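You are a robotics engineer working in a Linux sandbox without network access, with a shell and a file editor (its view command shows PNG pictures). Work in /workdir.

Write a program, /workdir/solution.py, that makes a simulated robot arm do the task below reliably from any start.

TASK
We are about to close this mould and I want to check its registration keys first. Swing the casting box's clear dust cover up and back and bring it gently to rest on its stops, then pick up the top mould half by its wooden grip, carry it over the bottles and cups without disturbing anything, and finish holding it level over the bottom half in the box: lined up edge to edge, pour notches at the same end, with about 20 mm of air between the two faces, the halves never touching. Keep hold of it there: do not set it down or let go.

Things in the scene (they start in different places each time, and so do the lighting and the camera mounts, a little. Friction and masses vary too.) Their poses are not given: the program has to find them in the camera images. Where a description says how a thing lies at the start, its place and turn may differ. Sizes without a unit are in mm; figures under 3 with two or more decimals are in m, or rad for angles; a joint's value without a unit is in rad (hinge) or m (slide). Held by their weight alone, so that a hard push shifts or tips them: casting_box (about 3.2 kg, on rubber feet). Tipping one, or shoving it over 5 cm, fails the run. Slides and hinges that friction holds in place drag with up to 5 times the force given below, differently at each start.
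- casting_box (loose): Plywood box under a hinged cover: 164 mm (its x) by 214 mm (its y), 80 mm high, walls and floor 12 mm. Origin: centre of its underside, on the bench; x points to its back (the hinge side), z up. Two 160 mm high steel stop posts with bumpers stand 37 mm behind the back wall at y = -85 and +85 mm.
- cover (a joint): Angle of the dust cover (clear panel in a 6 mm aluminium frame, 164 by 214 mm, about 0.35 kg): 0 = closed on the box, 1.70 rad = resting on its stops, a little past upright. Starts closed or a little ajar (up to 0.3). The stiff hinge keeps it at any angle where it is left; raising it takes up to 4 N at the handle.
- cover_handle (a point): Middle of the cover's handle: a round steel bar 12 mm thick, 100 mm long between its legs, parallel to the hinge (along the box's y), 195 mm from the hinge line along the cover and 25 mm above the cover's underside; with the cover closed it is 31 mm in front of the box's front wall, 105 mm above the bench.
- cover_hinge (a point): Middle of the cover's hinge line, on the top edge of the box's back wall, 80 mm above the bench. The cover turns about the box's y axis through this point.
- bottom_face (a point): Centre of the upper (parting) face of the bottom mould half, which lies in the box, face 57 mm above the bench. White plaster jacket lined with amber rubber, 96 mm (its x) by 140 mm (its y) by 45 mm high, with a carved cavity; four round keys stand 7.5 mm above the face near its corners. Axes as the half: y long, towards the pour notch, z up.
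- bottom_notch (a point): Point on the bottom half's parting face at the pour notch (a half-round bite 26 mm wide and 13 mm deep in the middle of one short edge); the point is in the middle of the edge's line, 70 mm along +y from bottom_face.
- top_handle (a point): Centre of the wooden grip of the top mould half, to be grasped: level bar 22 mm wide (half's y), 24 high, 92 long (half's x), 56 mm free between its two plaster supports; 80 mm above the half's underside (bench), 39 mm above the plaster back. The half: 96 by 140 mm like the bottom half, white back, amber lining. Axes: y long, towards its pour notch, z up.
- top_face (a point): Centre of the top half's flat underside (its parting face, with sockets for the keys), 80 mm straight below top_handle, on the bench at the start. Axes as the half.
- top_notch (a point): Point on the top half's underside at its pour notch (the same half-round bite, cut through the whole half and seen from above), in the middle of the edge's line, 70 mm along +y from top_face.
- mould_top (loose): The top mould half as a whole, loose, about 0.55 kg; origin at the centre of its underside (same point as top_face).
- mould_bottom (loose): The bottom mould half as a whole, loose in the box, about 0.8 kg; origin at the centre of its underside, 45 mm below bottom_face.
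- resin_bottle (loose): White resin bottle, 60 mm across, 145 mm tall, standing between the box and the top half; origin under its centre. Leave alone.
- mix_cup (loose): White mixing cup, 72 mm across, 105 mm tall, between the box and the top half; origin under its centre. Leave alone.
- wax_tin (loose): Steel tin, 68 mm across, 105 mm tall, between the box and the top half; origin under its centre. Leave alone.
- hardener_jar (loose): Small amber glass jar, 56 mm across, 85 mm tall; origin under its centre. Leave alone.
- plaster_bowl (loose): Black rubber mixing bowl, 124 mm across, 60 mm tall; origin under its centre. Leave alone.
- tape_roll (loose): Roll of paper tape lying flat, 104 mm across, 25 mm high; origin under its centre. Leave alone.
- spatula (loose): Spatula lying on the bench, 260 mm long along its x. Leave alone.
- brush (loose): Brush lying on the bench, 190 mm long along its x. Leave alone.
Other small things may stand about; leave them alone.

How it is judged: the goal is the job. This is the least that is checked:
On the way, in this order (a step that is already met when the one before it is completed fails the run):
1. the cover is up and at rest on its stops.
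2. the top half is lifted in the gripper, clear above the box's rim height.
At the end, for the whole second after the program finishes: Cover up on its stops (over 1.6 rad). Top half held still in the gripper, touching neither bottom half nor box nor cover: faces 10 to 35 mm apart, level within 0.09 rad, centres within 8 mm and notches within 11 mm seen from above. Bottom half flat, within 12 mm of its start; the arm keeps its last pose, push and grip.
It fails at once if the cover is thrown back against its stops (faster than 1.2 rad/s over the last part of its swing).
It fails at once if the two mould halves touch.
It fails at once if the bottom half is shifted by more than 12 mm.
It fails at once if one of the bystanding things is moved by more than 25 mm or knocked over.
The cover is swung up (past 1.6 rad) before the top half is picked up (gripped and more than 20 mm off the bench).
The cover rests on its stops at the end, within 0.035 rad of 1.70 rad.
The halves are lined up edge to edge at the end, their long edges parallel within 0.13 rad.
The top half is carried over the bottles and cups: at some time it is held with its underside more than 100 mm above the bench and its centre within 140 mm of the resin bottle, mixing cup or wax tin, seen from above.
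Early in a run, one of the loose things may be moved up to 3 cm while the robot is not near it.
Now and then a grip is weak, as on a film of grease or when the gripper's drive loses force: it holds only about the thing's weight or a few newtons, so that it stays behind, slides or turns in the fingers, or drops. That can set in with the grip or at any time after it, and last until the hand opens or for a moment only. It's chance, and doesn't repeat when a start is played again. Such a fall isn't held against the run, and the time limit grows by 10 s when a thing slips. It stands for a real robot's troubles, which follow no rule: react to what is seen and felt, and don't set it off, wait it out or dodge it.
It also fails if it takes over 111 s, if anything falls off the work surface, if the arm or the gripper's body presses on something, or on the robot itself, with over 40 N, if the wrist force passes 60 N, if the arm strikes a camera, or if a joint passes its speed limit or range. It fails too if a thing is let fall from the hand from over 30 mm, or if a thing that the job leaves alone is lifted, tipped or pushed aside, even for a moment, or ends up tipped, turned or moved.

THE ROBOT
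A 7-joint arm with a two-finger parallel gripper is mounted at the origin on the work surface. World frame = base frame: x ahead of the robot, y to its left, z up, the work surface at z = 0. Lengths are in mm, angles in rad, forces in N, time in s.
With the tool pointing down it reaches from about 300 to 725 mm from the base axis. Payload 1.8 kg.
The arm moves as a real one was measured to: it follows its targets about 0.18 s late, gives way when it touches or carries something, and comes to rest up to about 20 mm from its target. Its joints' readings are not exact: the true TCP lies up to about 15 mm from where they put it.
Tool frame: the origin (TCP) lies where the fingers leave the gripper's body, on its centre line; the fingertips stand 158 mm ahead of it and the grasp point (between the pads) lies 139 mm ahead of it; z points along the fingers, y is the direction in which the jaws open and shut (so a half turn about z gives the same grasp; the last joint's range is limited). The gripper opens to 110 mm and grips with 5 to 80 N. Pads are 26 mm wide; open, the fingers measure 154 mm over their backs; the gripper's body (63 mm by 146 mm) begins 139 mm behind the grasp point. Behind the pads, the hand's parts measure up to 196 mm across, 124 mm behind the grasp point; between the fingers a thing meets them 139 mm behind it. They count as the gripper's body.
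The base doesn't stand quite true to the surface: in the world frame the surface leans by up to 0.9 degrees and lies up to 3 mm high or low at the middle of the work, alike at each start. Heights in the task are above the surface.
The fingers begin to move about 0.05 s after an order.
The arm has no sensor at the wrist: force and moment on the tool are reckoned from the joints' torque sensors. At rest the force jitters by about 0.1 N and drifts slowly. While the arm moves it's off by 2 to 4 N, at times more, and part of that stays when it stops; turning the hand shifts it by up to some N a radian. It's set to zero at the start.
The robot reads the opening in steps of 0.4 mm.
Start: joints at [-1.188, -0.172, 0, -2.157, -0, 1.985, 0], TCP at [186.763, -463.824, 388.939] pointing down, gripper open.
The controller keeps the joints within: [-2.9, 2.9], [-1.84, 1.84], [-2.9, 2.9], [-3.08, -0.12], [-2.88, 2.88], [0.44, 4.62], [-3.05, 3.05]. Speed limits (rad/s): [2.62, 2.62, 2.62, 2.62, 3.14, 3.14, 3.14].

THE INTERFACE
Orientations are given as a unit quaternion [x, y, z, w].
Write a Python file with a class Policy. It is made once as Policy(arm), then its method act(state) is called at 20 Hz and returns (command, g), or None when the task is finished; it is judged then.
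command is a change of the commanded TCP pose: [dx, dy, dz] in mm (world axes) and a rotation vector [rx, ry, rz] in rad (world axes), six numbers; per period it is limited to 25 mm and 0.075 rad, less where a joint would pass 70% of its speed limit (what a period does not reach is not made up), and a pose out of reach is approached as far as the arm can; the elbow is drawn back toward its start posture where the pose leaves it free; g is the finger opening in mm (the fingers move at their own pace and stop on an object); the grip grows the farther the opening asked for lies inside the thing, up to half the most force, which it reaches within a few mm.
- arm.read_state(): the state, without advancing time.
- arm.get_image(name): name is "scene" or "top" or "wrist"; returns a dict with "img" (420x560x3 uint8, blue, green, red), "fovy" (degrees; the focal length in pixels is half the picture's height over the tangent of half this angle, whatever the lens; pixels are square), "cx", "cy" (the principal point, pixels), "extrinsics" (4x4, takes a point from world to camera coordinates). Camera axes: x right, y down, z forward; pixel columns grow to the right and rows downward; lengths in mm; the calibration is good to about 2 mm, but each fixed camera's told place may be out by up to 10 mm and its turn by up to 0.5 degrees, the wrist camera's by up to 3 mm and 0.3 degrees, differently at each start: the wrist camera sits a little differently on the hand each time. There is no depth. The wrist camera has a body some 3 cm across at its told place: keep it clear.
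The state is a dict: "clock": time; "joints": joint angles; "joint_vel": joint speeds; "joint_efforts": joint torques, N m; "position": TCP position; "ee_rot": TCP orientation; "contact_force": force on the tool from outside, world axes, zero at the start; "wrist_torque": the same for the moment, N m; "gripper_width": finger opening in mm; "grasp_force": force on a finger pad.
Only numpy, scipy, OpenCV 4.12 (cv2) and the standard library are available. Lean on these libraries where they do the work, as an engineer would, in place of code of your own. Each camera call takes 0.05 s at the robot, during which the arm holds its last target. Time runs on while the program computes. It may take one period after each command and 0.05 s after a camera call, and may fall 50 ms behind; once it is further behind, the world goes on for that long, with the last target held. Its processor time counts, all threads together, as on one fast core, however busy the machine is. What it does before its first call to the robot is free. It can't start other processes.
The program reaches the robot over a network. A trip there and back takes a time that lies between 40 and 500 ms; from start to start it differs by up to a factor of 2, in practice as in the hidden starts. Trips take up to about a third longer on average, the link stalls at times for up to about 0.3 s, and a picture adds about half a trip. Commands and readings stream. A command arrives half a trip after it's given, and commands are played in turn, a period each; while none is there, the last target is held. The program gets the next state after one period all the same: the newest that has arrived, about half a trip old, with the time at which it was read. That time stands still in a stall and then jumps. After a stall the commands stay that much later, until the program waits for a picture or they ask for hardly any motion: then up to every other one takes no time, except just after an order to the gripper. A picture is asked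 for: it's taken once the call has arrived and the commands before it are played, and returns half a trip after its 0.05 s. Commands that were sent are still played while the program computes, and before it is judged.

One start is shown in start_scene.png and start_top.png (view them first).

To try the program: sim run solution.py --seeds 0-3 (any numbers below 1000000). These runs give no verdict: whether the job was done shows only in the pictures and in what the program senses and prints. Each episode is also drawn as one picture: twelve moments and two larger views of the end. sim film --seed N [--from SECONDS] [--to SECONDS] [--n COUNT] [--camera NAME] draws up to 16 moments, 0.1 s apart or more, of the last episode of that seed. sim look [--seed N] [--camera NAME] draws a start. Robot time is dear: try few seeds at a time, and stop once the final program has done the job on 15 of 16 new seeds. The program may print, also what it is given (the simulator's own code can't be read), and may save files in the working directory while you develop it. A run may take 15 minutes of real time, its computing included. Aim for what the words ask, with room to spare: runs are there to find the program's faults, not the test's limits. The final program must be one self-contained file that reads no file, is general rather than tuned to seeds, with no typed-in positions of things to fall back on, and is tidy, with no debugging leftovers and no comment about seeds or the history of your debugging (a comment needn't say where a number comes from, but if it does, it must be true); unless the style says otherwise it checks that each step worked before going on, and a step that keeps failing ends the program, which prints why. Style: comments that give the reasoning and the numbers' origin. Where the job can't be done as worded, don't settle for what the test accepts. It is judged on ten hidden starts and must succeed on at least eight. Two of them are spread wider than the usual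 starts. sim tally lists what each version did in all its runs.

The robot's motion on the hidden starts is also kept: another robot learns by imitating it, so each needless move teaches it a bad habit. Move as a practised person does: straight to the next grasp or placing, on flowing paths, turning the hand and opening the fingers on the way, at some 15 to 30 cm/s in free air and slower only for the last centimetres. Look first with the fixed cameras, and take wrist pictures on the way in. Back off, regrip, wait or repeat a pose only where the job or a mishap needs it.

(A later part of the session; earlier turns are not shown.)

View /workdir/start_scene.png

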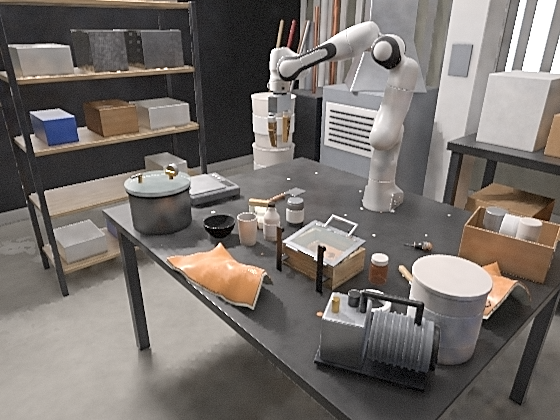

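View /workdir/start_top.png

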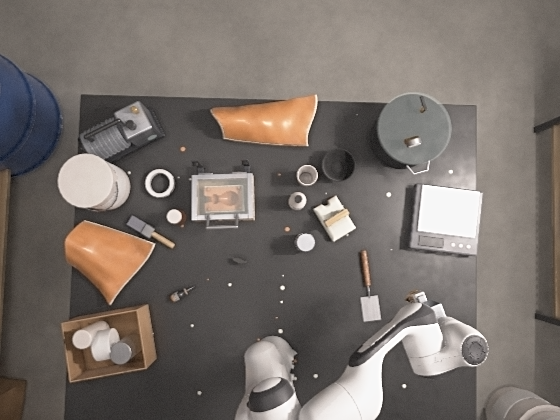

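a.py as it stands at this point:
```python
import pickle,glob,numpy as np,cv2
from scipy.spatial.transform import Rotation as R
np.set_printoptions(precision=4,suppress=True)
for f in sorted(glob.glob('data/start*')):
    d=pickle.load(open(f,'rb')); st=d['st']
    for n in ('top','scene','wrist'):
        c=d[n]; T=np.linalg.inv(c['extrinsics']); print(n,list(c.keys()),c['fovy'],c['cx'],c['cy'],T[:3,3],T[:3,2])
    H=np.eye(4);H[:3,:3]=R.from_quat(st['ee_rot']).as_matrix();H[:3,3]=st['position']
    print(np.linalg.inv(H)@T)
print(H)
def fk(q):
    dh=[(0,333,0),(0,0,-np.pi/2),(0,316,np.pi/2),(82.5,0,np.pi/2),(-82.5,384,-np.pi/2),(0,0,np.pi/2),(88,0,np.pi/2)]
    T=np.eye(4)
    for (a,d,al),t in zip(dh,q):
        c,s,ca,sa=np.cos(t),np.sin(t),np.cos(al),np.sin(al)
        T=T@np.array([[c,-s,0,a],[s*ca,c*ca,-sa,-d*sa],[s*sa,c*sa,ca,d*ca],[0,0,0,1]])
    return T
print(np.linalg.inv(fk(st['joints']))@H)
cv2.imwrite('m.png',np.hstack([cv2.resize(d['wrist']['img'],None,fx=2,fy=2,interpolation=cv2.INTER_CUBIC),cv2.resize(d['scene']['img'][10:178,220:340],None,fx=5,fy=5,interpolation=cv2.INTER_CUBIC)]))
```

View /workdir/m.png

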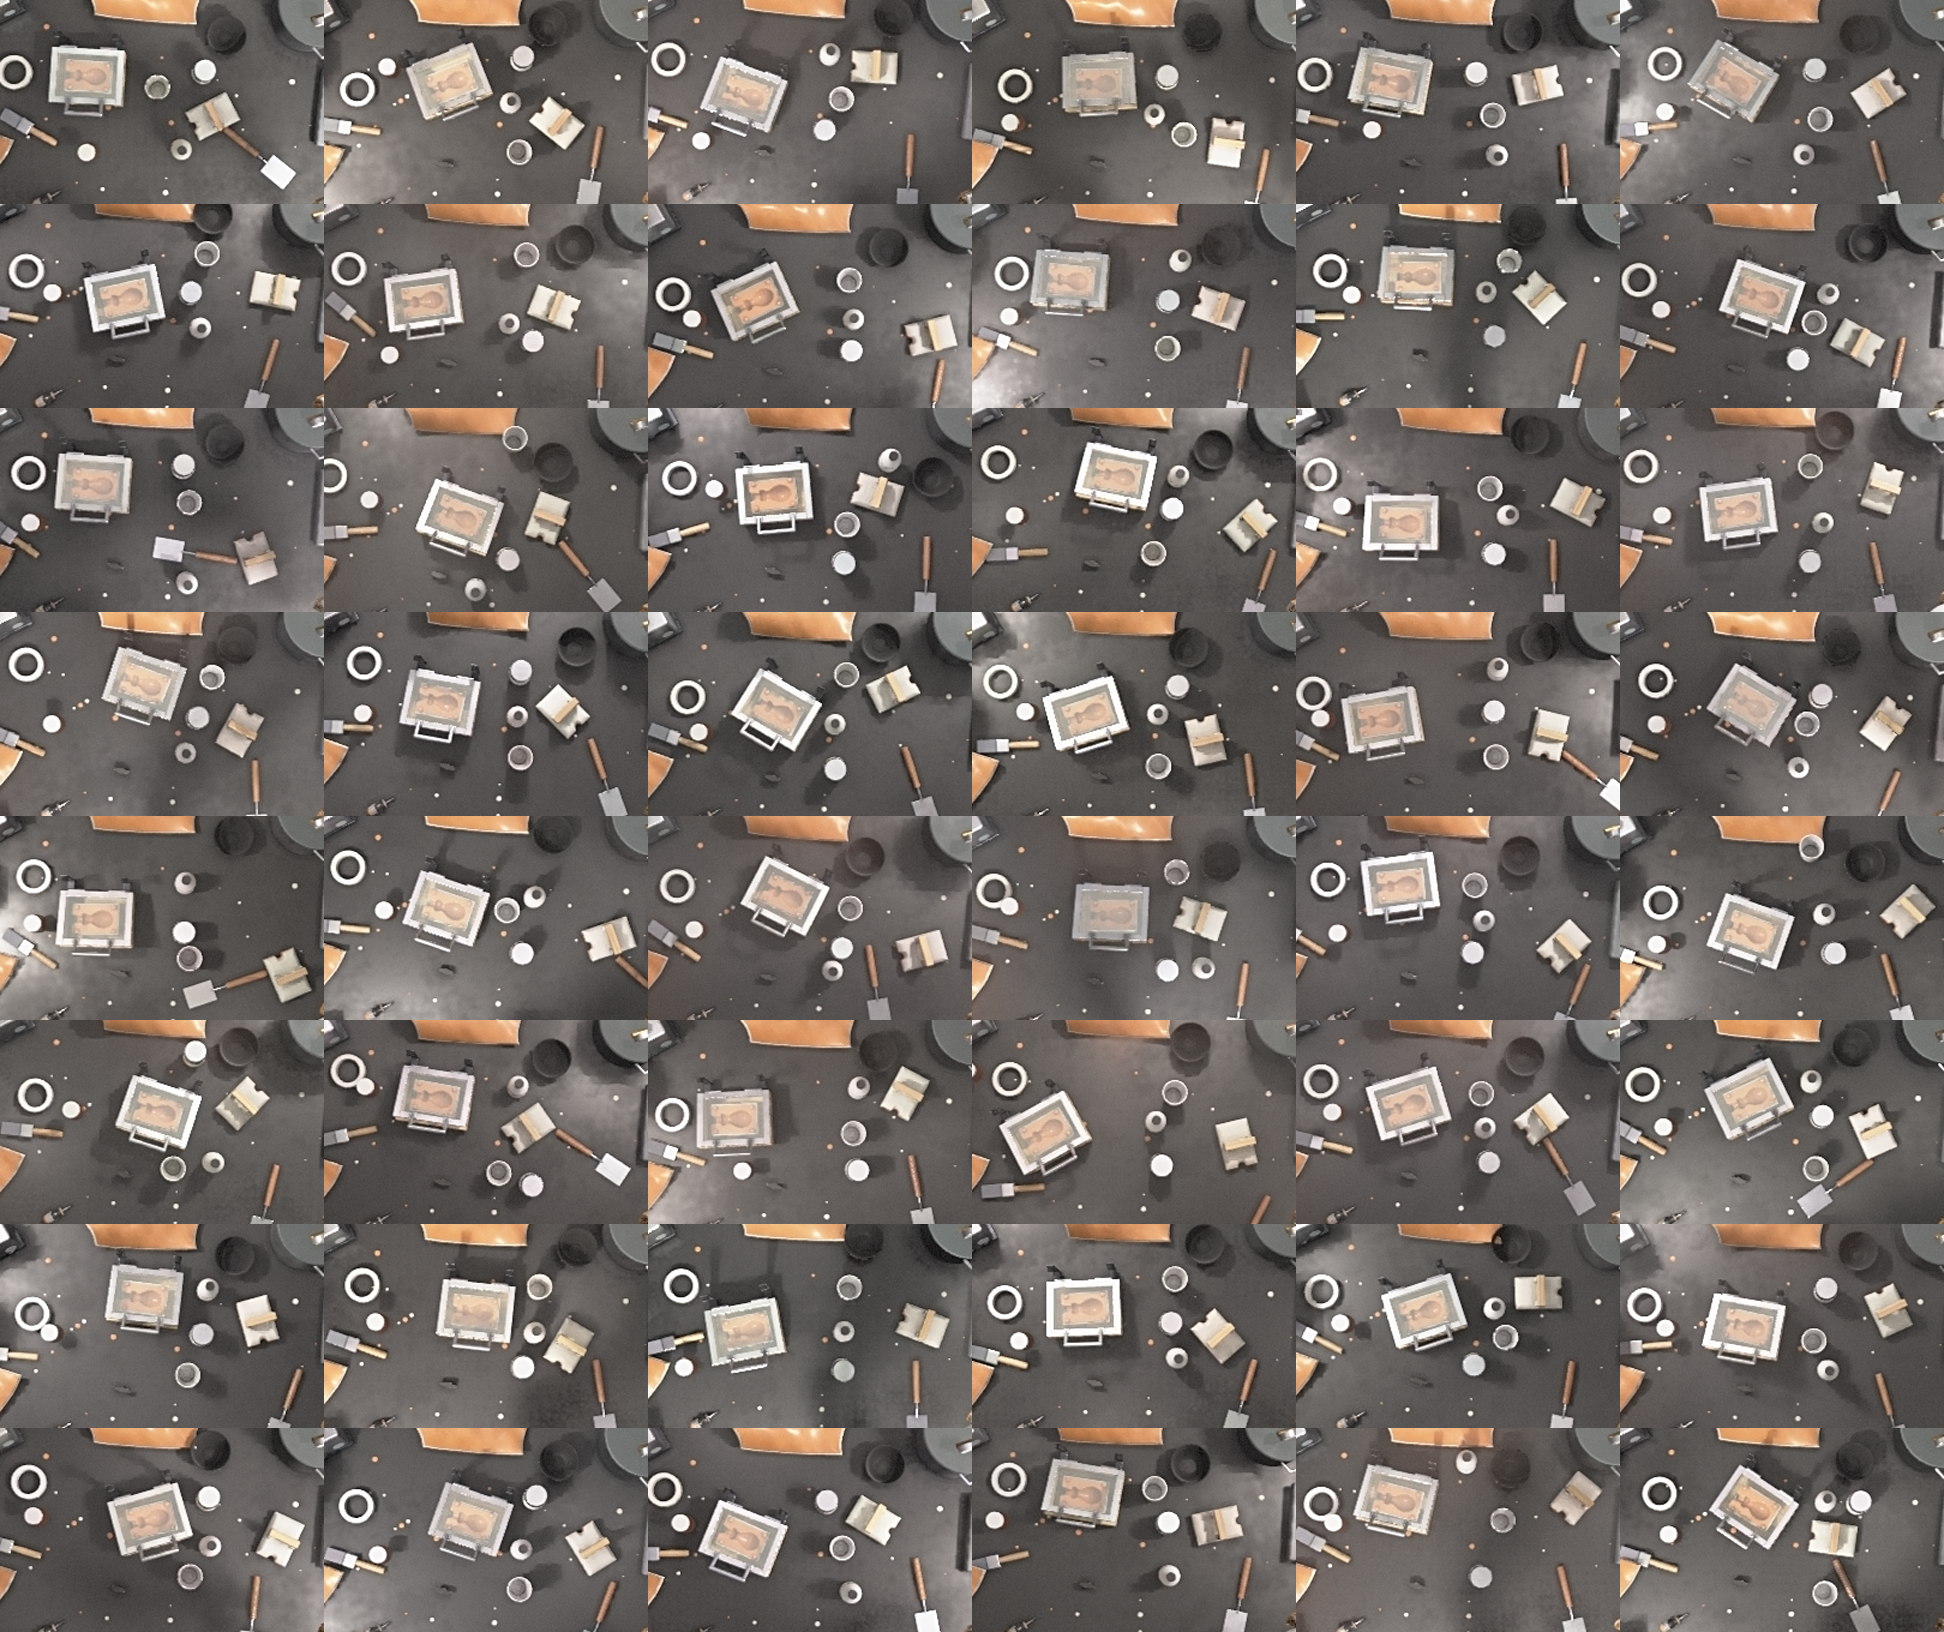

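```bash
cd /workdir; cat > base.py <<'E'
import cv2
import numpy as np
from scipy.spatial.transform import Rotation
cv2.setNumThreads(1)

def pose(p=(0, 0, 0), rotvec=(0, 0, 0)):
    T = np.eye(4)
    T[:3, :3] = cv2.Rodrigues(np.asarray(rotvec, float))[0]
    T[:3, 3] = p
    return T

def apply(T, pts):
    return np.asarray(pts, float) @ T[:3, :3].T + T[:3, 3]

class View:
    def __init__(self, shot):
        self.img = shot["img"]
        self.f = 0.5 * self.img.shape[0] / np.tan(np.radians(shot["fovy"]) / 2)
        self.c = np.array([shot["cx"], shot["cy"]])
        self.E = np.asarray(shot["extrinsics"], float)
        self.eye = np.linalg.inv(self.E)[:3, 3]

    def project(self, pts):
        q = apply(self.E, pts)
        return self.f * q[..., :2] / q[..., 2:] + self.c

CELL=4.0
def plan(view,z):
    xs,ys=np.arange(200,880,CELL),np.arange(-600,600,CELL)
    X,Y=np.meshgrid(xs,ys,indexing='ij')
    uv=view.project(np.dstack([X,Y,np.full_like(X,z)])).astype(np.float32)
    im=cv2.remap(view.img,uv,None,cv2.INTER_LINEAR).astype(np.float32)
    b,g,r=cv2.split(im)
    grey=im.mean(2); bench=np.median(grey)
    light=np.clip((grey-bench)/(0.9*bench),-0.1,1)
    warm=np.clip(((r-b)/(r+b+20)-0.03)/0.1,0,1)
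    return np.dstack([light,warm]),xs,ys
def box_look(x,y):
    x,y,ax,ay=x,y,abs(x),abs(y)
    out=(ax<82)&(ay<107); inner=(ax<66)&(ay<91); amb=(ax<44)&(ay<66)
    light=np.where(amb,1,np.where(inner,0.6,out*1.0))
    return np.dstack([light,amb*1.0]),(ax<98)&(ay<123)
def half_look(x,y):
    ax,ay=abs(x),abs(y)
    body=(ax<47)&(ay<69)&(np.hypot(x,y-70)>14)
    grip=(ax<46)&(ay<13)
    return np.dstack([body*1.0,np.maximum(grip*0.8,body*0.1)]),(ax<62)&(ay<84)
def search(view,z,look,reach,yaws):
    F,xs,ys=plan(view,z)
    n=int(reach/CELL); g=np.arange(-n,n+1)*CELL; X,Y=np.meshgrid(g,g,indexing='ij')
    F2=(F**2).sum(2); res=[]
    for a in yaws:
        t,m=look(X*np.cos(a)+Y*np.sin(a),Y*np.cos(a)-X*np.sin(a))
        t=(t*m[...,None]).astype(np.float32)
        s=(cv2.matchTemplate(F2,m.astype(np.float32),cv2.TM_CCORR)-2*cv2.matchTemplate(F,t,cv2.TM_CCORR)+(t**2).sum())/m.sum()
        res.append(s)
    res=np.array(res); k,i,j=np.unravel_index(res.argmin(),res.shape)
    best=res.min(0); v=best[i,j]; best[max(i-15,0):i+15,max(j-15,0):j+15]=9
    return xs[i+n],ys[j+n],yaws[k],v,best.min(),res[(k+len(yaws)//2)%len(yaws),i-3:i+4,j-3:j+4].min()
E
cat > t1.py <<'E'
from base import *
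import pickle,time
np.set_printoptions(precision=3,suppress=True,linewidth=200)
d=pickle.load(open('data/start_3fe0e1.pkl','rb'))['top']
for i in range(60):
    d['img']=cv2.imread(f'looks/top_{i}.png'); v=View(d); t=time.time()
    b=search(v,70,box_look,160,np.arange(-1.2,1.21,.1)); h=search(v,45,half_look,108,np.arange(-18,18)*np.pi/18)
    print(i,np.array(b[:5]),np.array(h),round(time.time()-t,2))
E
python3 t1.py
```

```text
0 [520.    152.     -0.4     0.118   0.431] [ 452.    -284.       2.269    0.149    0.301    0.169] 0.23
1 [580.     64.      0.1     0.155   0.491] [ 560.    -236.      -1.396    0.141    0.375    0.165] 0.21
2 [520.    192.     -0.4     0.117   0.467] [ 532.    -360.      -3.142    0.177    0.299    0.206] 0.21
3 [624.     -4.     -0.4     0.085   0.428] [ 464.    -376.       0.524    0.181    0.294    0.196] 0.21
4 [540.    220.     -0.1     0.21    0.436] [ 548.    -336.      -0.873    0.159    0.386    0.176] 0.21
5 [624.    196.     -0.1     0.151   0.458] [ 568.    -348.       1.396    0.15     0.304    0.165] 0.22
6 [636.     44.     -0.1     0.115   0.432] [ 576.    -340.       1.396    0.251    0.357    0.261] 0.21
7 [544.    120.     -0.4     0.141   0.446] [ 548.    -248.       0.349    0.139    0.367    0.147] 0.21
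8 [612.    216.     -0.1     0.115   0.454] [ 488.    -160.       0.524    0.138    0.268    0.152] 0.21
9 [596.    104.      0.4     0.189   0.458] [ 464.    -220.      -0.698    0.178    0.287    0.19 ] 0.21
10 [556.    188.     -0.4     0.103   0.416] [ 636.    -200.       0.       0.201    0.342    0.208] 0.21
11 [592.    100.      0.      0.203   0.448] [ 408.    -280.      -1.745    0.168    0.312    0.193] 0.21
12 [600.   196.    -0.2    0.18   0.42] [ 580.    -248.      -2.967    0.109    0.283    0.127] 0.21
13 [596.    136.     -0.5     0.121   0.389] [ 556.    -296.      -2.618    0.143    0.285    0.169] 0.21
14 [556.    108.      0.2     0.08    0.463] [ 576.    -348.       2.967    0.126    0.326    0.146] 0.2
15 [552.    180.      0.1     0.105   0.437] [ 528.    -212.       2.793    0.11     0.266    0.133] 0.21
16 [548.    160.      0.4     0.142   0.389] [ 440.    -372.       0.175    0.213    0.311    0.23 ] 0.2
17 [612.    184.     -0.1     0.118   0.411] [ 520.    -260.      -0.349    0.178    0.315    0.191] 0.2
18 [624.    120.     -0.1     0.189   0.496] [ 552.    -252.      -0.873    0.109    0.359    0.128] 0.2
19 [560.     52.     -0.3     0.107   0.458] [ 420.    -232.       2.618    0.121    0.306    0.142] 0.2
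20 [612.    200.     -0.1     0.119   0.431] [ 384.    -288.      -1.222    0.141    0.319    0.16 ] 0.2
21 [512.     72.     -0.4     0.133   0.413] [ 508.    -188.       1.222    0.21     0.326    0.233] 0.21
22 [580.    100.      0.1     0.158   0.473] [ 580.    -208.      -0.349    0.143    0.303    0.155] 0.21
23 [636.     48.     -0.2     0.159   0.477] [ 484.    -356.      -2.443    0.141    0.326    0.162] 0.21
24 [496.    160.      0.      0.113   0.44 ] [ 552.    -368.       2.618    0.211    0.28     0.236] 0.2
25 [536.    124.      0.1     0.083   0.422] [ 596.    -312.      -1.92     0.122    0.359    0.146] 0.2
26 [624.     48.     -0.3     0.095   0.451] [ 480.    -240.      -2.094    0.149    0.347    0.173] 0.2
27 [568.    132.     -0.2     0.096   0.424] [ 540.    -240.       2.269    0.143    0.349    0.168] 0.21
28 [544.     92.     -0.5     0.127   0.455] [ 608.    -256.      -2.793    0.146    0.302    0.166] 0.21
29 [536.    136.      0.3     0.173   0.421] [ 452.    -220.      -1.396    0.21     0.271    0.23 ] 0.21
30 [516.    224.      0.2     0.146   0.431] [ 464.    -280.       1.222    0.199    0.237    0.213] 0.21
31 [560.     84.     -0.6     0.124   0.487] [ 500.    -320.      -2.269    0.178    0.309    0.201] 0.22
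32 [532.    192.      0.      0.156   0.413] [ 356.    -380.      -1.222    0.233    0.295    0.249] 0.21
33 [560.    112.     -0.3     0.124   0.438] [ 468.    -380.       0.349    0.18     0.286    0.183] 0.21
34 [600.     68.     -0.5     0.095   0.454] [ 432.    -344.       0.175    0.199    0.303    0.213] 0.22
35 [548.     64.     -0.1     0.153   0.43 ] [ 528.    -208.      -0.349    0.109    0.25     0.127] 0.22
36 [636.    168.      0.1     0.112   0.421] [ 448.    -324.       0.698    0.179    0.358    0.196] 0.22
37 [492.     88.     -0.3     0.101   0.418] [ 548.    -384.       0.698    0.221    0.299    0.227] 0.2
38 [564.      4.     -0.3     0.118   0.444] [ 588.    -248.      -2.443    0.153    0.354    0.174] 0.21
39 [608.    148.     -0.2     0.149   0.382] [ 516.    -132.       0.698    0.194    0.238    0.208] 0.21
40 [544.    224.      0.      0.138   0.416] [ 616.    -292.       1.047    0.181    0.296    0.19 ] 0.2
41 [504.    264.      0.5     0.173   0.454] [ 464.    -316.       1.745    0.256    0.397    0.281] 0.21
42 [588.    144.      0.3     0.119   0.455] [ 540.    -260.       0.698    0.187    0.33     0.201] 0.2
43 [604.     92.      0.4     0.121   0.472] [ 500.    -280.      -1.222    0.163    0.301    0.184] 0.2
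44 [624.     44.     -0.1     0.135   0.437] [ 544.    -292.       1.745    0.189    0.237    0.206] 0.2
45 [580.     24.     -0.1     0.146   0.437] [ 472.    -252.       1.047    0.184    0.368    0.194] 0.2
46 [516.    188.      0.2     0.117   0.449] [ 528.    -348.      -0.349    0.149    0.327    0.164] 0.21
47 [588.    144.      0.      0.143   0.417] [ 500.    -260.      -0.873    0.182    0.342    0.195] 0.21
48 [580.     96.      0.3     0.138   0.422] [ 632.    -248.      -3.142    0.15     0.258    0.178] 0.2
49 [532.    104.     -0.2     0.142   0.412] [ 576.    -324.      -1.222    0.17     0.256    0.185] 0.2
50 [564.     32.      0.3     0.121   0.415] [ 500.    -364.       1.047    0.128    0.303    0.14 ] 0.21
51 [564.     40.     -0.3     0.093   0.467] [ 472.    -320.      -1.047    0.104    0.31     0.124] 0.21
52 [508.    196.     -0.4     0.115   0.454] [ 560.    -196.       2.618    0.091    0.313    0.11 ] 0.2
53 [648.    144.     -0.2     0.195   0.347] [ 544.    -260.      -2.967    0.192    0.267    0.212] 0.2
54 [624.    176.     -0.2     0.187   0.489] [ 624.    -364.       0.873    0.246    0.377    0.263] 0.21
55 [600.     76.     -0.6     0.144   0.521] [ 504.    -160.      -0.175    0.119    0.398    0.134] 0.21
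56 [520.    204.      0.      0.123   0.429] [ 420.    -188.      -0.698    0.105    0.346    0.126] 0.21
57 [504.     64.     -0.5     0.094   0.448] [ 524.    -280.      -1.745    0.163    0.328    0.186] 0.21
58 [504.    196.     -0.3     0.129   0.425] [ 528.    -228.      -1.047    0.198    0.364    0.218] 0.21
59 [604.    192.     -0.1     0.149   0.411] [ 540.    -244.      -1.745    0.143    0.285    0.169] 0.21
```

```bash
cd /workdir; cat base.py > probe1.py; cat >> probe1.py <<'E'
import pickle,hashlib
def down(p,yaw): return pose(p,(0,0,yaw))@pose(rotvec=(np.pi,0,0))@pose((0,0,-139))
class Policy:
    def __init__(s,arm): s.arm=arm; s.gen=None; s.log=[]; s.shots=[]; s.g=110
    def act(s,st):
        s.st=st
        if s.gen is None:
            s.cmd=pose(st['position'],Rotation.from_quat(st['ee_rot']).as_rotvec()); s.gen=s.run()
        T=next(s.gen,None)
        if T is None:
            pickle.dump((s.log,s.shots),open(f'data/p1_{s.h}.pkl','wb')); return None
        d=np.r_[T[:3,3]-s.cmd[:3,3],Rotation.from_matrix(T[:3,:3]@s.cmd[:3,:3].T).as_rotvec()]
        s.cmd=T; s.log.append((st,T)); return d,s.g
    def move(s,B,dur,hold=20):
        A=s.cmd; rv=Rotation.from_matrix(B[:3,:3]@A[:3,:3].T).as_rotvec(); n=int(dur*20)
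        for i in range(1,n+1):
            u=i/n; u=u*u*(3-2*u); T=pose(rotvec=rv*u)@A; T[:3,3]=A[:3,3]+u*(B[:3,3]-A[:3,3]); yield T
        for i in range(hold): yield B
    def shot(s,n):
        d=s.arm.get_image(n); s.shots.append((n,d,len(s.log),s.arm.read_state())); return d
    def run(s):
        d=s.shot('top'); s.shot('scene'); v=View(d); s.h=hashlib.md5(d['extrinsics'].tobytes()).hexdigest()[:6]
        b=search(v,70,box_look,160,np.arange(-1.2,1.21,.1)); h=search(v,45,half_look,108,np.arange(-18,18)*np.pi/18)
        print(b,h)
        B=pose((b[0],b[1],0),(0,0,b[2])); s.g=50
        yield from s.move(down(apply(B,(-110,0,270)),b[2]-np.pi/2),2.5,0); s.shot('wrist')
        yield from s.move(s.cmd,.1); s.shot('wrist')
        yield from s.move(down(apply(B,(-110,0,215)),b[2]-np.pi/2),1); s.shot('wrist')
        yield from s.move(down(apply(B,(-100,0,230)),b[2]),2); s.shot('wrist')
        y=(h[2]+np.pi/2)%np.pi-np.pi/2; H=pose((h[0],h[1],0),(0,0,y))
        yield from s.move(down(apply(H,(-60,0,220)),y),2.5); s.shot('wrist')
        yield from s.move(down(apply(H,(-60,-130,220)),y),1); s.shot('wrist')
        yield from s.move(down(apply(H,(0,0,200)),y),1); s.shot('wrist')
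        yield from s.move(down(apply(H,(0,0,140)),y),1); s.shot('wrist')
E
sim run probe1.py --seeds 0-1; cat > a.py <<'E'
from base import *
import pickle,glob
np.set_printoptions(precision=1,suppress=True,linewidth=200)
ims=[]
for f in sorted(glob.glob('data/p1*')):
    log,shots=pickle.load(open(f,'rb'))
    ims+=[s[1]['img'] for s in shots[2:]]
cv2.imwrite('m.png',np.vstack([np.hstack(ims[i:i+4]) for i in range(0,16,4)]))
for i in range(0,len(log),4):
    st,T=log[i]; r=(Rotation.from_quat(st['ee_rot'])*Rotation.from_matrix(T[:3,:3]).inv()).as_rotvec()
    print(i,round(st['clock'],2),T[:3,3],st['position']-T[:3,3],r*1000,st['contact_force'],st['gripper_width'])
for n,d,i,st in shots: print(n,i,st['clock'],st['position'],(np.linalg.inv(pose(st['position'],Rotation.from_quat(st['ee_rot']).as_rotvec()))@np.linalg.inv(d['extrinsics']))[:3,3])
E
python3 a.py
```

View /workdir/m.png

```text
seed 0: ran (23.44 s, 0.22 s of it while the program computed)
  peaks (forces smoothed over 0.04 s; joint_speed as a share of its limit): {'wrist_N': 1.34, 'joint_speed': 0.42}
  printed:
    (np.float64(520.0), np.float64(152.0), np.float64(-0.39999999999999925), np.float64(0.11763243069096416), np.float64(0.42989979619565216), np.float64(0.31916643807966216)) (np.float64(452.0), np.float64(-284.0), np.float64(2.2689280275926285), np.float64(0.14778424114423447), np.float64(0.3010405674405219), np.float64(0.16777941454216233))
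seed 1: ran (23.71 s, 0.26 s of it while the program computed)
  peaks (forces smoothed over 0.04 s; joint_speed as a share of its limit): {'wrist_N': 1.17, 'joint_speed': 0.37}
  printed:
    (np.float64(572.0), np.float64(84.0), np.float64(0.1000000000000012), np.float64(0.1629099686361378), np.float64(0.4821079452529811), np.float64(0.37575284120374214)) (np.float64(548.0), np.float64(-216.0), np.float64(-1.3962634015954636), np.float64(0.146604056369316), np.float64(0.38007093006523407), np.float64(0.16896915508981677))
seed 0 drawn, picture: /workdir/pics/film_6_0.png
seed 1 drawn, picture: /workdir/pics/film_6_1.png
2 run
0 0.0 [ 187.3 -463.7  384. ] [-0.3 -0.8 -0. ] [ 0.  -0.   0.9] [0. 0. 0.] 110.376
4 1.04 [ 193.5 -446.1  384.7] [ -6.5 -18.5  -0.7] [ 0.3 -0.  21.9] [ 0.1 -0.3  0. ] 110.376
8 1.22 [ 206.9 -408.1  386.1] [-19.8 -56.4  -2.1] [ 0.8  0.  67.1] [ 0.2 -0.3 -0.1] 68.418
12 1.43 [ 225.9 -354.   388.2] [ -34.2 -105.5   -5.9] [  4.7   3.  125.7] [-0.9 -0.1 -0.8] 50.27400000000001
16 1.6 [ 249.2 -287.7  390.7] [ -43.9 -149.4   -9.9] [  9.1   8.6 173.2] [-0.3  0.3 -1.9] 49.896
20 1.83 [ 275.3 -213.3  393.5] [ -41.6 -166.    -8.8] [  7.9   6.7 195.2] [-0.2 -0.3 -0.8] 49.896
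24 2.0 [ 302.9 -134.8  396.5] [ -51.3 -195.    -7.3] [  5.6   8.6 240.4] [-0.4  0.1 -2.5] 49.896
28 2.22 [330.4 -56.4 399.5] [ -53.4 -200.3   -6.5] [ 13.3   7.6 245.3] [-1.5 -1.7 -2.1] 49.896
32 2.4 [356.6  18.  402.3] [ -52.7 -198.9   -6. ] [ 11.8  11.4 252. ] [ 1.7 -0.3 -1.8] 49.896
36 2.62 [379.9  84.3 404.8] [ -49.1 -173.9   -4.9] [ -2.6  10.6 229. ] [ 3.  -0.1 -0.1] 49.896
40 2.81 [398.9 138.4 406.9] [ -49.9 -153.9   -8.8] [-18.3   3.9 203.1] [ 2.3 -2.2 -2.3] 49.896
44 3.0 [412.2 176.4 408.3] [ -47.2 -125.6   -8.1] [-33.4  -1.7 164.2] [ 3.7 -1.8 -2.2] 49.896
48 3.18 [418.4 194.1 409. ] [-38.8 -88.2  -5.1] [-41.1   0.4 117. ] [ 3.5 -2.7 -0.7] 49.896
52 3.84 [418.7 194.8 409. ] [-4.4 -0.2 -3.4] [-6.7 24.4 14.5] [ 3.9 -3.4 -1.5] 49.896
56 4.03 [418.7 194.8 409. ] [-2.8 -1.6 -4.2] [-2.9 29.  13.1] [ 3.5 -2.3 -1.1] 49.896
60 4.19 [418.7 194.8 409. ] [-3.3 -2.2 -2.4] [-8.3 25.8 13.1] [ 3.7 -1.8 -1.6] 49.896
64 4.42 [418.7 194.8 409. ] [-4.2 -1.2  0.1] [-9.8 22.5 13.5] [ 4.  -2.5 -3. ] 49.896
68 4.63 [418.7 194.8 409. ] [-3.8 -1.3  0.1] [-8.7 23.7 13.6] [ 3.8 -2.8 -2.5] 49.896
72 4.83 [418.7 194.8 408.6] [-3.3 -1.4  0.1] [-7.5 25.6 13.8] [ 3.8 -2.9 -2.5] 49.896
76 5.39 [418.7 194.8 400.4] [-2.9 -0.9  7.7] [-5.5 28.6 14.5] [ 3.7 -2.8 -2.2] 49.896
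80 5.62 [418.7 194.8 385.6] [-2.7 -0.9 22.5] [-6.7 27.8 14.7] [ 3.2 -3.2 -2. ] 49.896
84 5.8 [418.7 194.8 369.5] [-1.6  0.  36.4] [-5.8 24.7 14.6] [ 3.5 -2.5 -1.3] 49.896
88 5.97 [418.7 194.8 357.3] [-0.5  0.5 38.3] [-4.5 24.8 14.6] [ 4.4 -3.2  0. ] 49.896
92 6.21 [418.7 194.8 354. ] [-0.   0.5 22.3] [-4.3 27.1 14.6] [ 5.5 -3.6 -1.4] 49.896
96 6.41 [418.7 194.8 354. ] [-0.2  0.4  8. ] [-4.7 29.6 14.6] [ 4.8 -3.1 -0.8] 49.896
100 6.62 [418.7 194.8 354. ] [-0.4  0.3  0.9] [-5.2 32.3 14.6] [ 3.7 -2.3 -0.7] 49.896
104 6.8 [418.7 194.8 354. ] [-0.4  0.2  1.1] [-5.4 31.8 14.5] [ 3.1 -1.9 -0.9] 49.896
108 7.01 [418.7 194.8 354. ] [-0.6  0.2  2.2] [-5.7 29.9 14.4] [ 3.  -1.8 -1.2] 49.896
112 7.22 [418.7 194.8 354. ] [-0.7  0.2  2.3] [-6.1 30.  11.6] [ 3.1 -1.4 -1.2] 49.896
116 7.79 [419.1 194.7 354.6] [-0.9  0.4  1.3] [ -7.2  30.6 -53. ] [ 4.2 -1.4 -1.7] 49.896
120 8.0 [419.9 194.3 355.9] [-1.7  0.7  0. ] [ -10.3   29.4 -186.1] [ 4.1 -1.7 -1.4] 49.896
124 8.19 [421.  193.9 357.7] [-3.2  1.9 -1.5] [ -16.5   25.6 -346.7] [ 4.4 -2.  -1.4] 49.896
128 8.4 [422.3 193.3 359.8] [-4.5  2.3 -3. ] [ -18.3   23.1 -458.7] [ 2.1 -1.4 -0.7] 49.896
132 8.54 [423.6 192.7 362.1] [-5.4  1.9 -4.5] [ -19.5   20.6 -584.1] [ 3.1  0.1 -1.3] 49.896
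136 8.78 [425.  192.2 364.3] [-6.   0.9 -5.6] [ -18.    18.1 -570.8] [ 1.7 -0.3 -0.9] 49.896
140 8.99 [426.2 191.7 366.2] [-6.5  0.4 -6.7] [ -16.2   16.1 -539. ] [-0.9 -0.1 -0.3] 49.896
144 9.2 [427.1 191.3 367.8] [-6.6 -0.1 -7.1] [ -13.7   14.6 -462.3] [-2.3 -0.  -0.2] 49.896
148 9.4 [427.7 191.  368.8] [-5.8 -0.3 -6. ] [  -9.8   11.9 -351.4] [-4.7  0.2 -2.1] 49.896
152 9.57 [427.9 190.9 369. ] [-4.8 -0.4 -4.6] [  -6.6    9.8 -219.1] [-6.6 -0.  -0.8] 49.896
156 9.81 [427.9 190.9 369. ] [-3.9 -0.4 -3.1] [ -4.2   7.7 -74.2] [-5.8 -2.  -0.3] 49.896
160 10.0 [427.9 190.9 369. ] [-3.7 -0.2 -2.7] [ -3.9   6.8 -27.6] [-7.2 -2.8  0.4] 49.896
164 10.19 [427.9 190.9 369. ] [-3.8  0.1 -2.6] [ -4.6   6.4 -19.4] [-6.8 -1.5  0.4] 49.896
168 10.4 [427.9 190.9 369. ] [-3.9  0.2 -2.6] [ -4.8   6.3 -18. ] [-6.7 -1.8  0.3] 49.896
172 10.6 [427.9 190.4 369. ] [-3.8  0.7 -2.6] [ -4.8   6.3 -17.3] [-6.7 -1.6  0.3] 49.896
176 11.18 [427.5 178.9 368.7] [-3.4 12.2 -2.4] [-4.7  6.3 -4.4] [-6.7 -1.7  0.3] 49.896
180 11.38 [426.7 154.2 368.1] [-2.4 36.5 -1.8] [-4.8  6.3 22.2] [-7.2 -1.2  0.3] 49.896
184 11.54 [425.5 119.  367.3] [ 0.7 67.3 -0.9] [-5.1  6.2 54.5] [-6.3  0.6 -0.3] 49.896
188 11.76 [424.   75.9 366.3] [ 8.3 93.6 -0.3] [-4.8  7.3 81.5] [-6.8 -0.4  0.2] 49.896
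192 11.93 [422.4  27.5 365.2] [ 13.  115.2  -0.6] [ -6.6  10.  105.8] [-4.5  1.4 -0.7] 49.896
196 12.16 [420.7 -23.5 364. ] [ 14.8 117.7  -0. ] [ -7.1  10.2 111.7] [-5.8  0.7 -1.1] 49.896
200 12.38 [418.9 -74.6 362.8] [ 14.  115.3   1. ] [ -6.5   8.5 111.7] [-5.9 -0.   0.9] 49.896
204 12.54 [ 417.3 -123.   361.7] [ 12.8 121.5   1.7] [ -5.4   8.1 120.2] [-5.1  0.4 -0.5] 49.896
208 12.77 [ 415.9 -166.1  360.7] [  9.5 108.    1.4] [ -3.5   9.9 106.4] [-3.   1.9 -1. ] 49.896
212 12.97 [ 414.7 -201.3  359.9] [ 2.6 98.4  0.6] [ 1.6 11.2 94.8] [-3.8 -0.1  0. ] 49.896
216 13.15 [ 413.8 -226.   359.3] [-3.1 84.   1. ] [ 6.1  5.1 77.2] [-3.2  1.  -1.4] 49.896
220 13.38 [ 413.4 -237.5  359. ] [-5.6 51.2  1.1] [ 3.   2.2 41.4] [-4.   0.8 -1.2] 49.896
224 13.57 [ 413.4 -238.   359. ] [-5.9 24.2 -0.1] [-5.4  7.1 13.5] [-2.9 -0.8 -0.7] 49.896
228 13.76 [ 413.4 -238.   359. ] [-5.7  7.6 -1.4] [-12.   12.9  -2.8] [-1.7  0.4 -2.1] 49.896
232 13.97 [ 413.4 -238.   359. ] [-5.   1.8 -2.2] [-11.8  15.4  -9.4] [-4.6  1.7  0.2] 49.896
236 14.15 [ 413.4 -238.   359. ] [-4.1  3.1 -1.8] [-12.3  15.3  -9.2] [-4.2  2.1 -0.4] 49.896
240 14.38 [ 413.4 -238.   359. ] [-3.9  3.6 -1.3] [-12.7  14.6  -8.9] [-4.4  1.5 -0.2] 49.896
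244 14.97 [ 407.4 -243.1  359. ] [ 1.8  8.4 -1.4] [-12.4  15.6  -9.2] [-4.1  0.9 -0.6] 49.896
248 15.18 [ 385.4 -261.6  359. ] [23.8 26.9 -1.4] [-12.4  15.7  -9.2] [-4.3  0.8 -0.5] 49.896
252 15.36 [ 356.2 -286.1  359. ] [51.7 49.1 -1.3] [-13.   15.9  -8.2] [-3.3  1.2 -1.2] 49.896
256 15.53 [ 329.4 -308.5  359. ] [71.  59.2 -1.3] [-12.7  16.4  -7.6] [-2.5  0.2 -1.9] 49.896
260 15.77 [ 314.6 -321.   359. ] [59.8 39.4 -2.6] [ -4.6  16.3 -11.2] [-3.   1.1 -2.2] 49.896
264 15.94 [ 313.8 -321.6  359. ] [34.5 16.9 -2.7] [  2.2  11.7 -14.8] [-2.2  1.8 -1.2] 49.896
268 16.16 [ 313.8 -321.6  359. ] [10.2 -1.1 -1.4] [  4.2   5.8 -17.4] [-4.   0.2 -1.5] 49.896
272 16.36 [ 313.8 -321.6  359. ] [ 4.4 -4.2 -1.1] [  4.6   4.4 -17.4] [-4.4  0.4  0.4] 49.896
276 16.54 [ 313.8 -321.6  359. ] [ 5.3 -2.5 -1.2] [  1.2   7.9 -13.5] [-2.4  1.  -0.7] 49.896
280 16.75 [ 313.8 -321.6  359. ] [ 5.3 -2.1 -1. ] [ -2.7  11.2 -12.2] [-3.2  1.4 -1.2] 49.896
284 17.34 [ 322.2 -319.3  357.8] [-4.8 -5.   0.8] [-9.6 16.9 -9.9] [-2.5  0.2 -0.8] 49.896
288 17.57 [ 352.8 -311.   353.4] [-35.3 -13.3   5.2] [ -9.6  16.9 -10. ] [-2.6 -0.2 -1.2] 49.896
292 17.77 [ 393.3 -300.   347.5] [-72.2 -20.7  11.2] [-6.6 13.8 -6.1] [-5.3  0.6 -1.1] 49.896
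296 17.96 [ 430.4 -289.9  342.1] [-91.3 -18.9  13.9] [-5.2  5.5 13.3] [-4.3 -0.2  0.6] 49.896
300 18.17 [ 451.  -284.3  339.1] [-74.9 -11.8  11.5] [-9.7  3.5 17.4] [-3.4  0.4 -2.3] 49.896
304 18.37 [ 452. -284.  339.] [-36.5  -1.6   4.8] [-10.6   6.6  19.6] [-4.1 -0.6  0. ] 49.896
308 18.57 [ 452. -284.  339.] [-10.3   3.3  -1.6] [-9.  11.8 21.7] [-2.2  1.2 -0.2] 49.896
312 18.73 [ 452. -284.  339.] [-4.3  2.  -3.9] [-8.3 13.6 22.1] [-4.9  0.5 -2. ] 49.896
316 18.97 [ 452. -284.  339.] [-3.3  1.4 -3.1] [-9.4 12.  22. ] [-3.4 -0.2 -1.6] 49.896
320 19.16 [ 452. -284.  339.] [-3.2  1.4 -3. ] [-9.6 11.8 22. ] [-3.2  0.1 -1.7] 49.896
324 19.79 [ 452.  -284.   335.4] [-3.2  1.4  0.7] [-9.6 11.8 22. ] [-3.2  0.3 -1.5] 49.896
328 19.98 [ 452.  -284.   322.1] [-3.2  1.4 13.9] [-9.6 11.8 22. ] [-3.1  0.3 -1.6] 49.896
332 20.12 [ 452.  -284.   304.5] [-3.2  1.4 31.5] [-9.6 11.8 22. ] [-3.2  0.5 -1.4] 49.896
336 20.38 [ 452.  -284.   288.4] [-1.7  0.5 41.9] [-9.5 12.1 22.1] [-3.  -1.4 -0.4] 49.896
340 20.58 [ 452.  -284.   279.4] [-0.2 -0.2 33.8] [-9.4 12.2 22.5] [-2.3  1.5 -0. ] 49.896
344 20.78 [ 452. -284.  279.] [-0.  -0.3 14.8] [-7.7 14.8 22.9] [-4.   1.5 -0.2] 49.896
348 20.97 [ 452. -284.  279.] [-0.1 -0.4  3. ] [-6.4 16.9 22.7] [-3.8  0.8 -1.2] 49.896
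352 21.18 [ 452. -284.  279.] [-0.1 -0.6 -0.1] [-5.7 18.1 22.3] [-4.   0.7  0.2] 49.896
356 21.38 [ 452. -284.  279.] [-0.  -0.7 -0.1] [-5.9 17.5 22.2] [-3.9  0.9  0.4] 49.896
360 21.58 [ 452. -284.  279.] [ 0.  -0.7 -0.1] [-5.9 17.5 22.2] [-3.9  1.1  0. ] 49.896
top 0 0.2417 [ 187.  -464.5  384. ] [ -316.1  -419.6 -1321.6]
scene 0 0.6083 [ 187.  -464.5  384. ] [ -855.8 -1710.6  -376.8]
wrist 50 3.725 [411.9 192.7 407. ] [ 84.5 -21.4 -63.2]
wrist 72 5.2167 [415.6 193.8 408.7] [ 73.3 -22.7 -62.4]
wrist 112 7.6083 [418.1 195.  356. ] [ 73.3 -22.7 -62.6]
wrist 172 10.975 [424.  191.1 366.4] [ 73.2 -22.7 -62.5]
wrist 242 14.8583 [ 409.2 -234.7  357.7] [ 73.3 -22.6 -62.6]
wrist 282 17.25 [ 317.5 -324.4  358.5] [ 73.4 -22.7 -62.5]
wrist 322 19.65 [ 448.8 -282.6  336. ] [ 73.2 -22.7 -62.5]
wrist 362 22.05 [ 452.  -284.7  278.9] [ 73.2 -22.7 -62.5]
```

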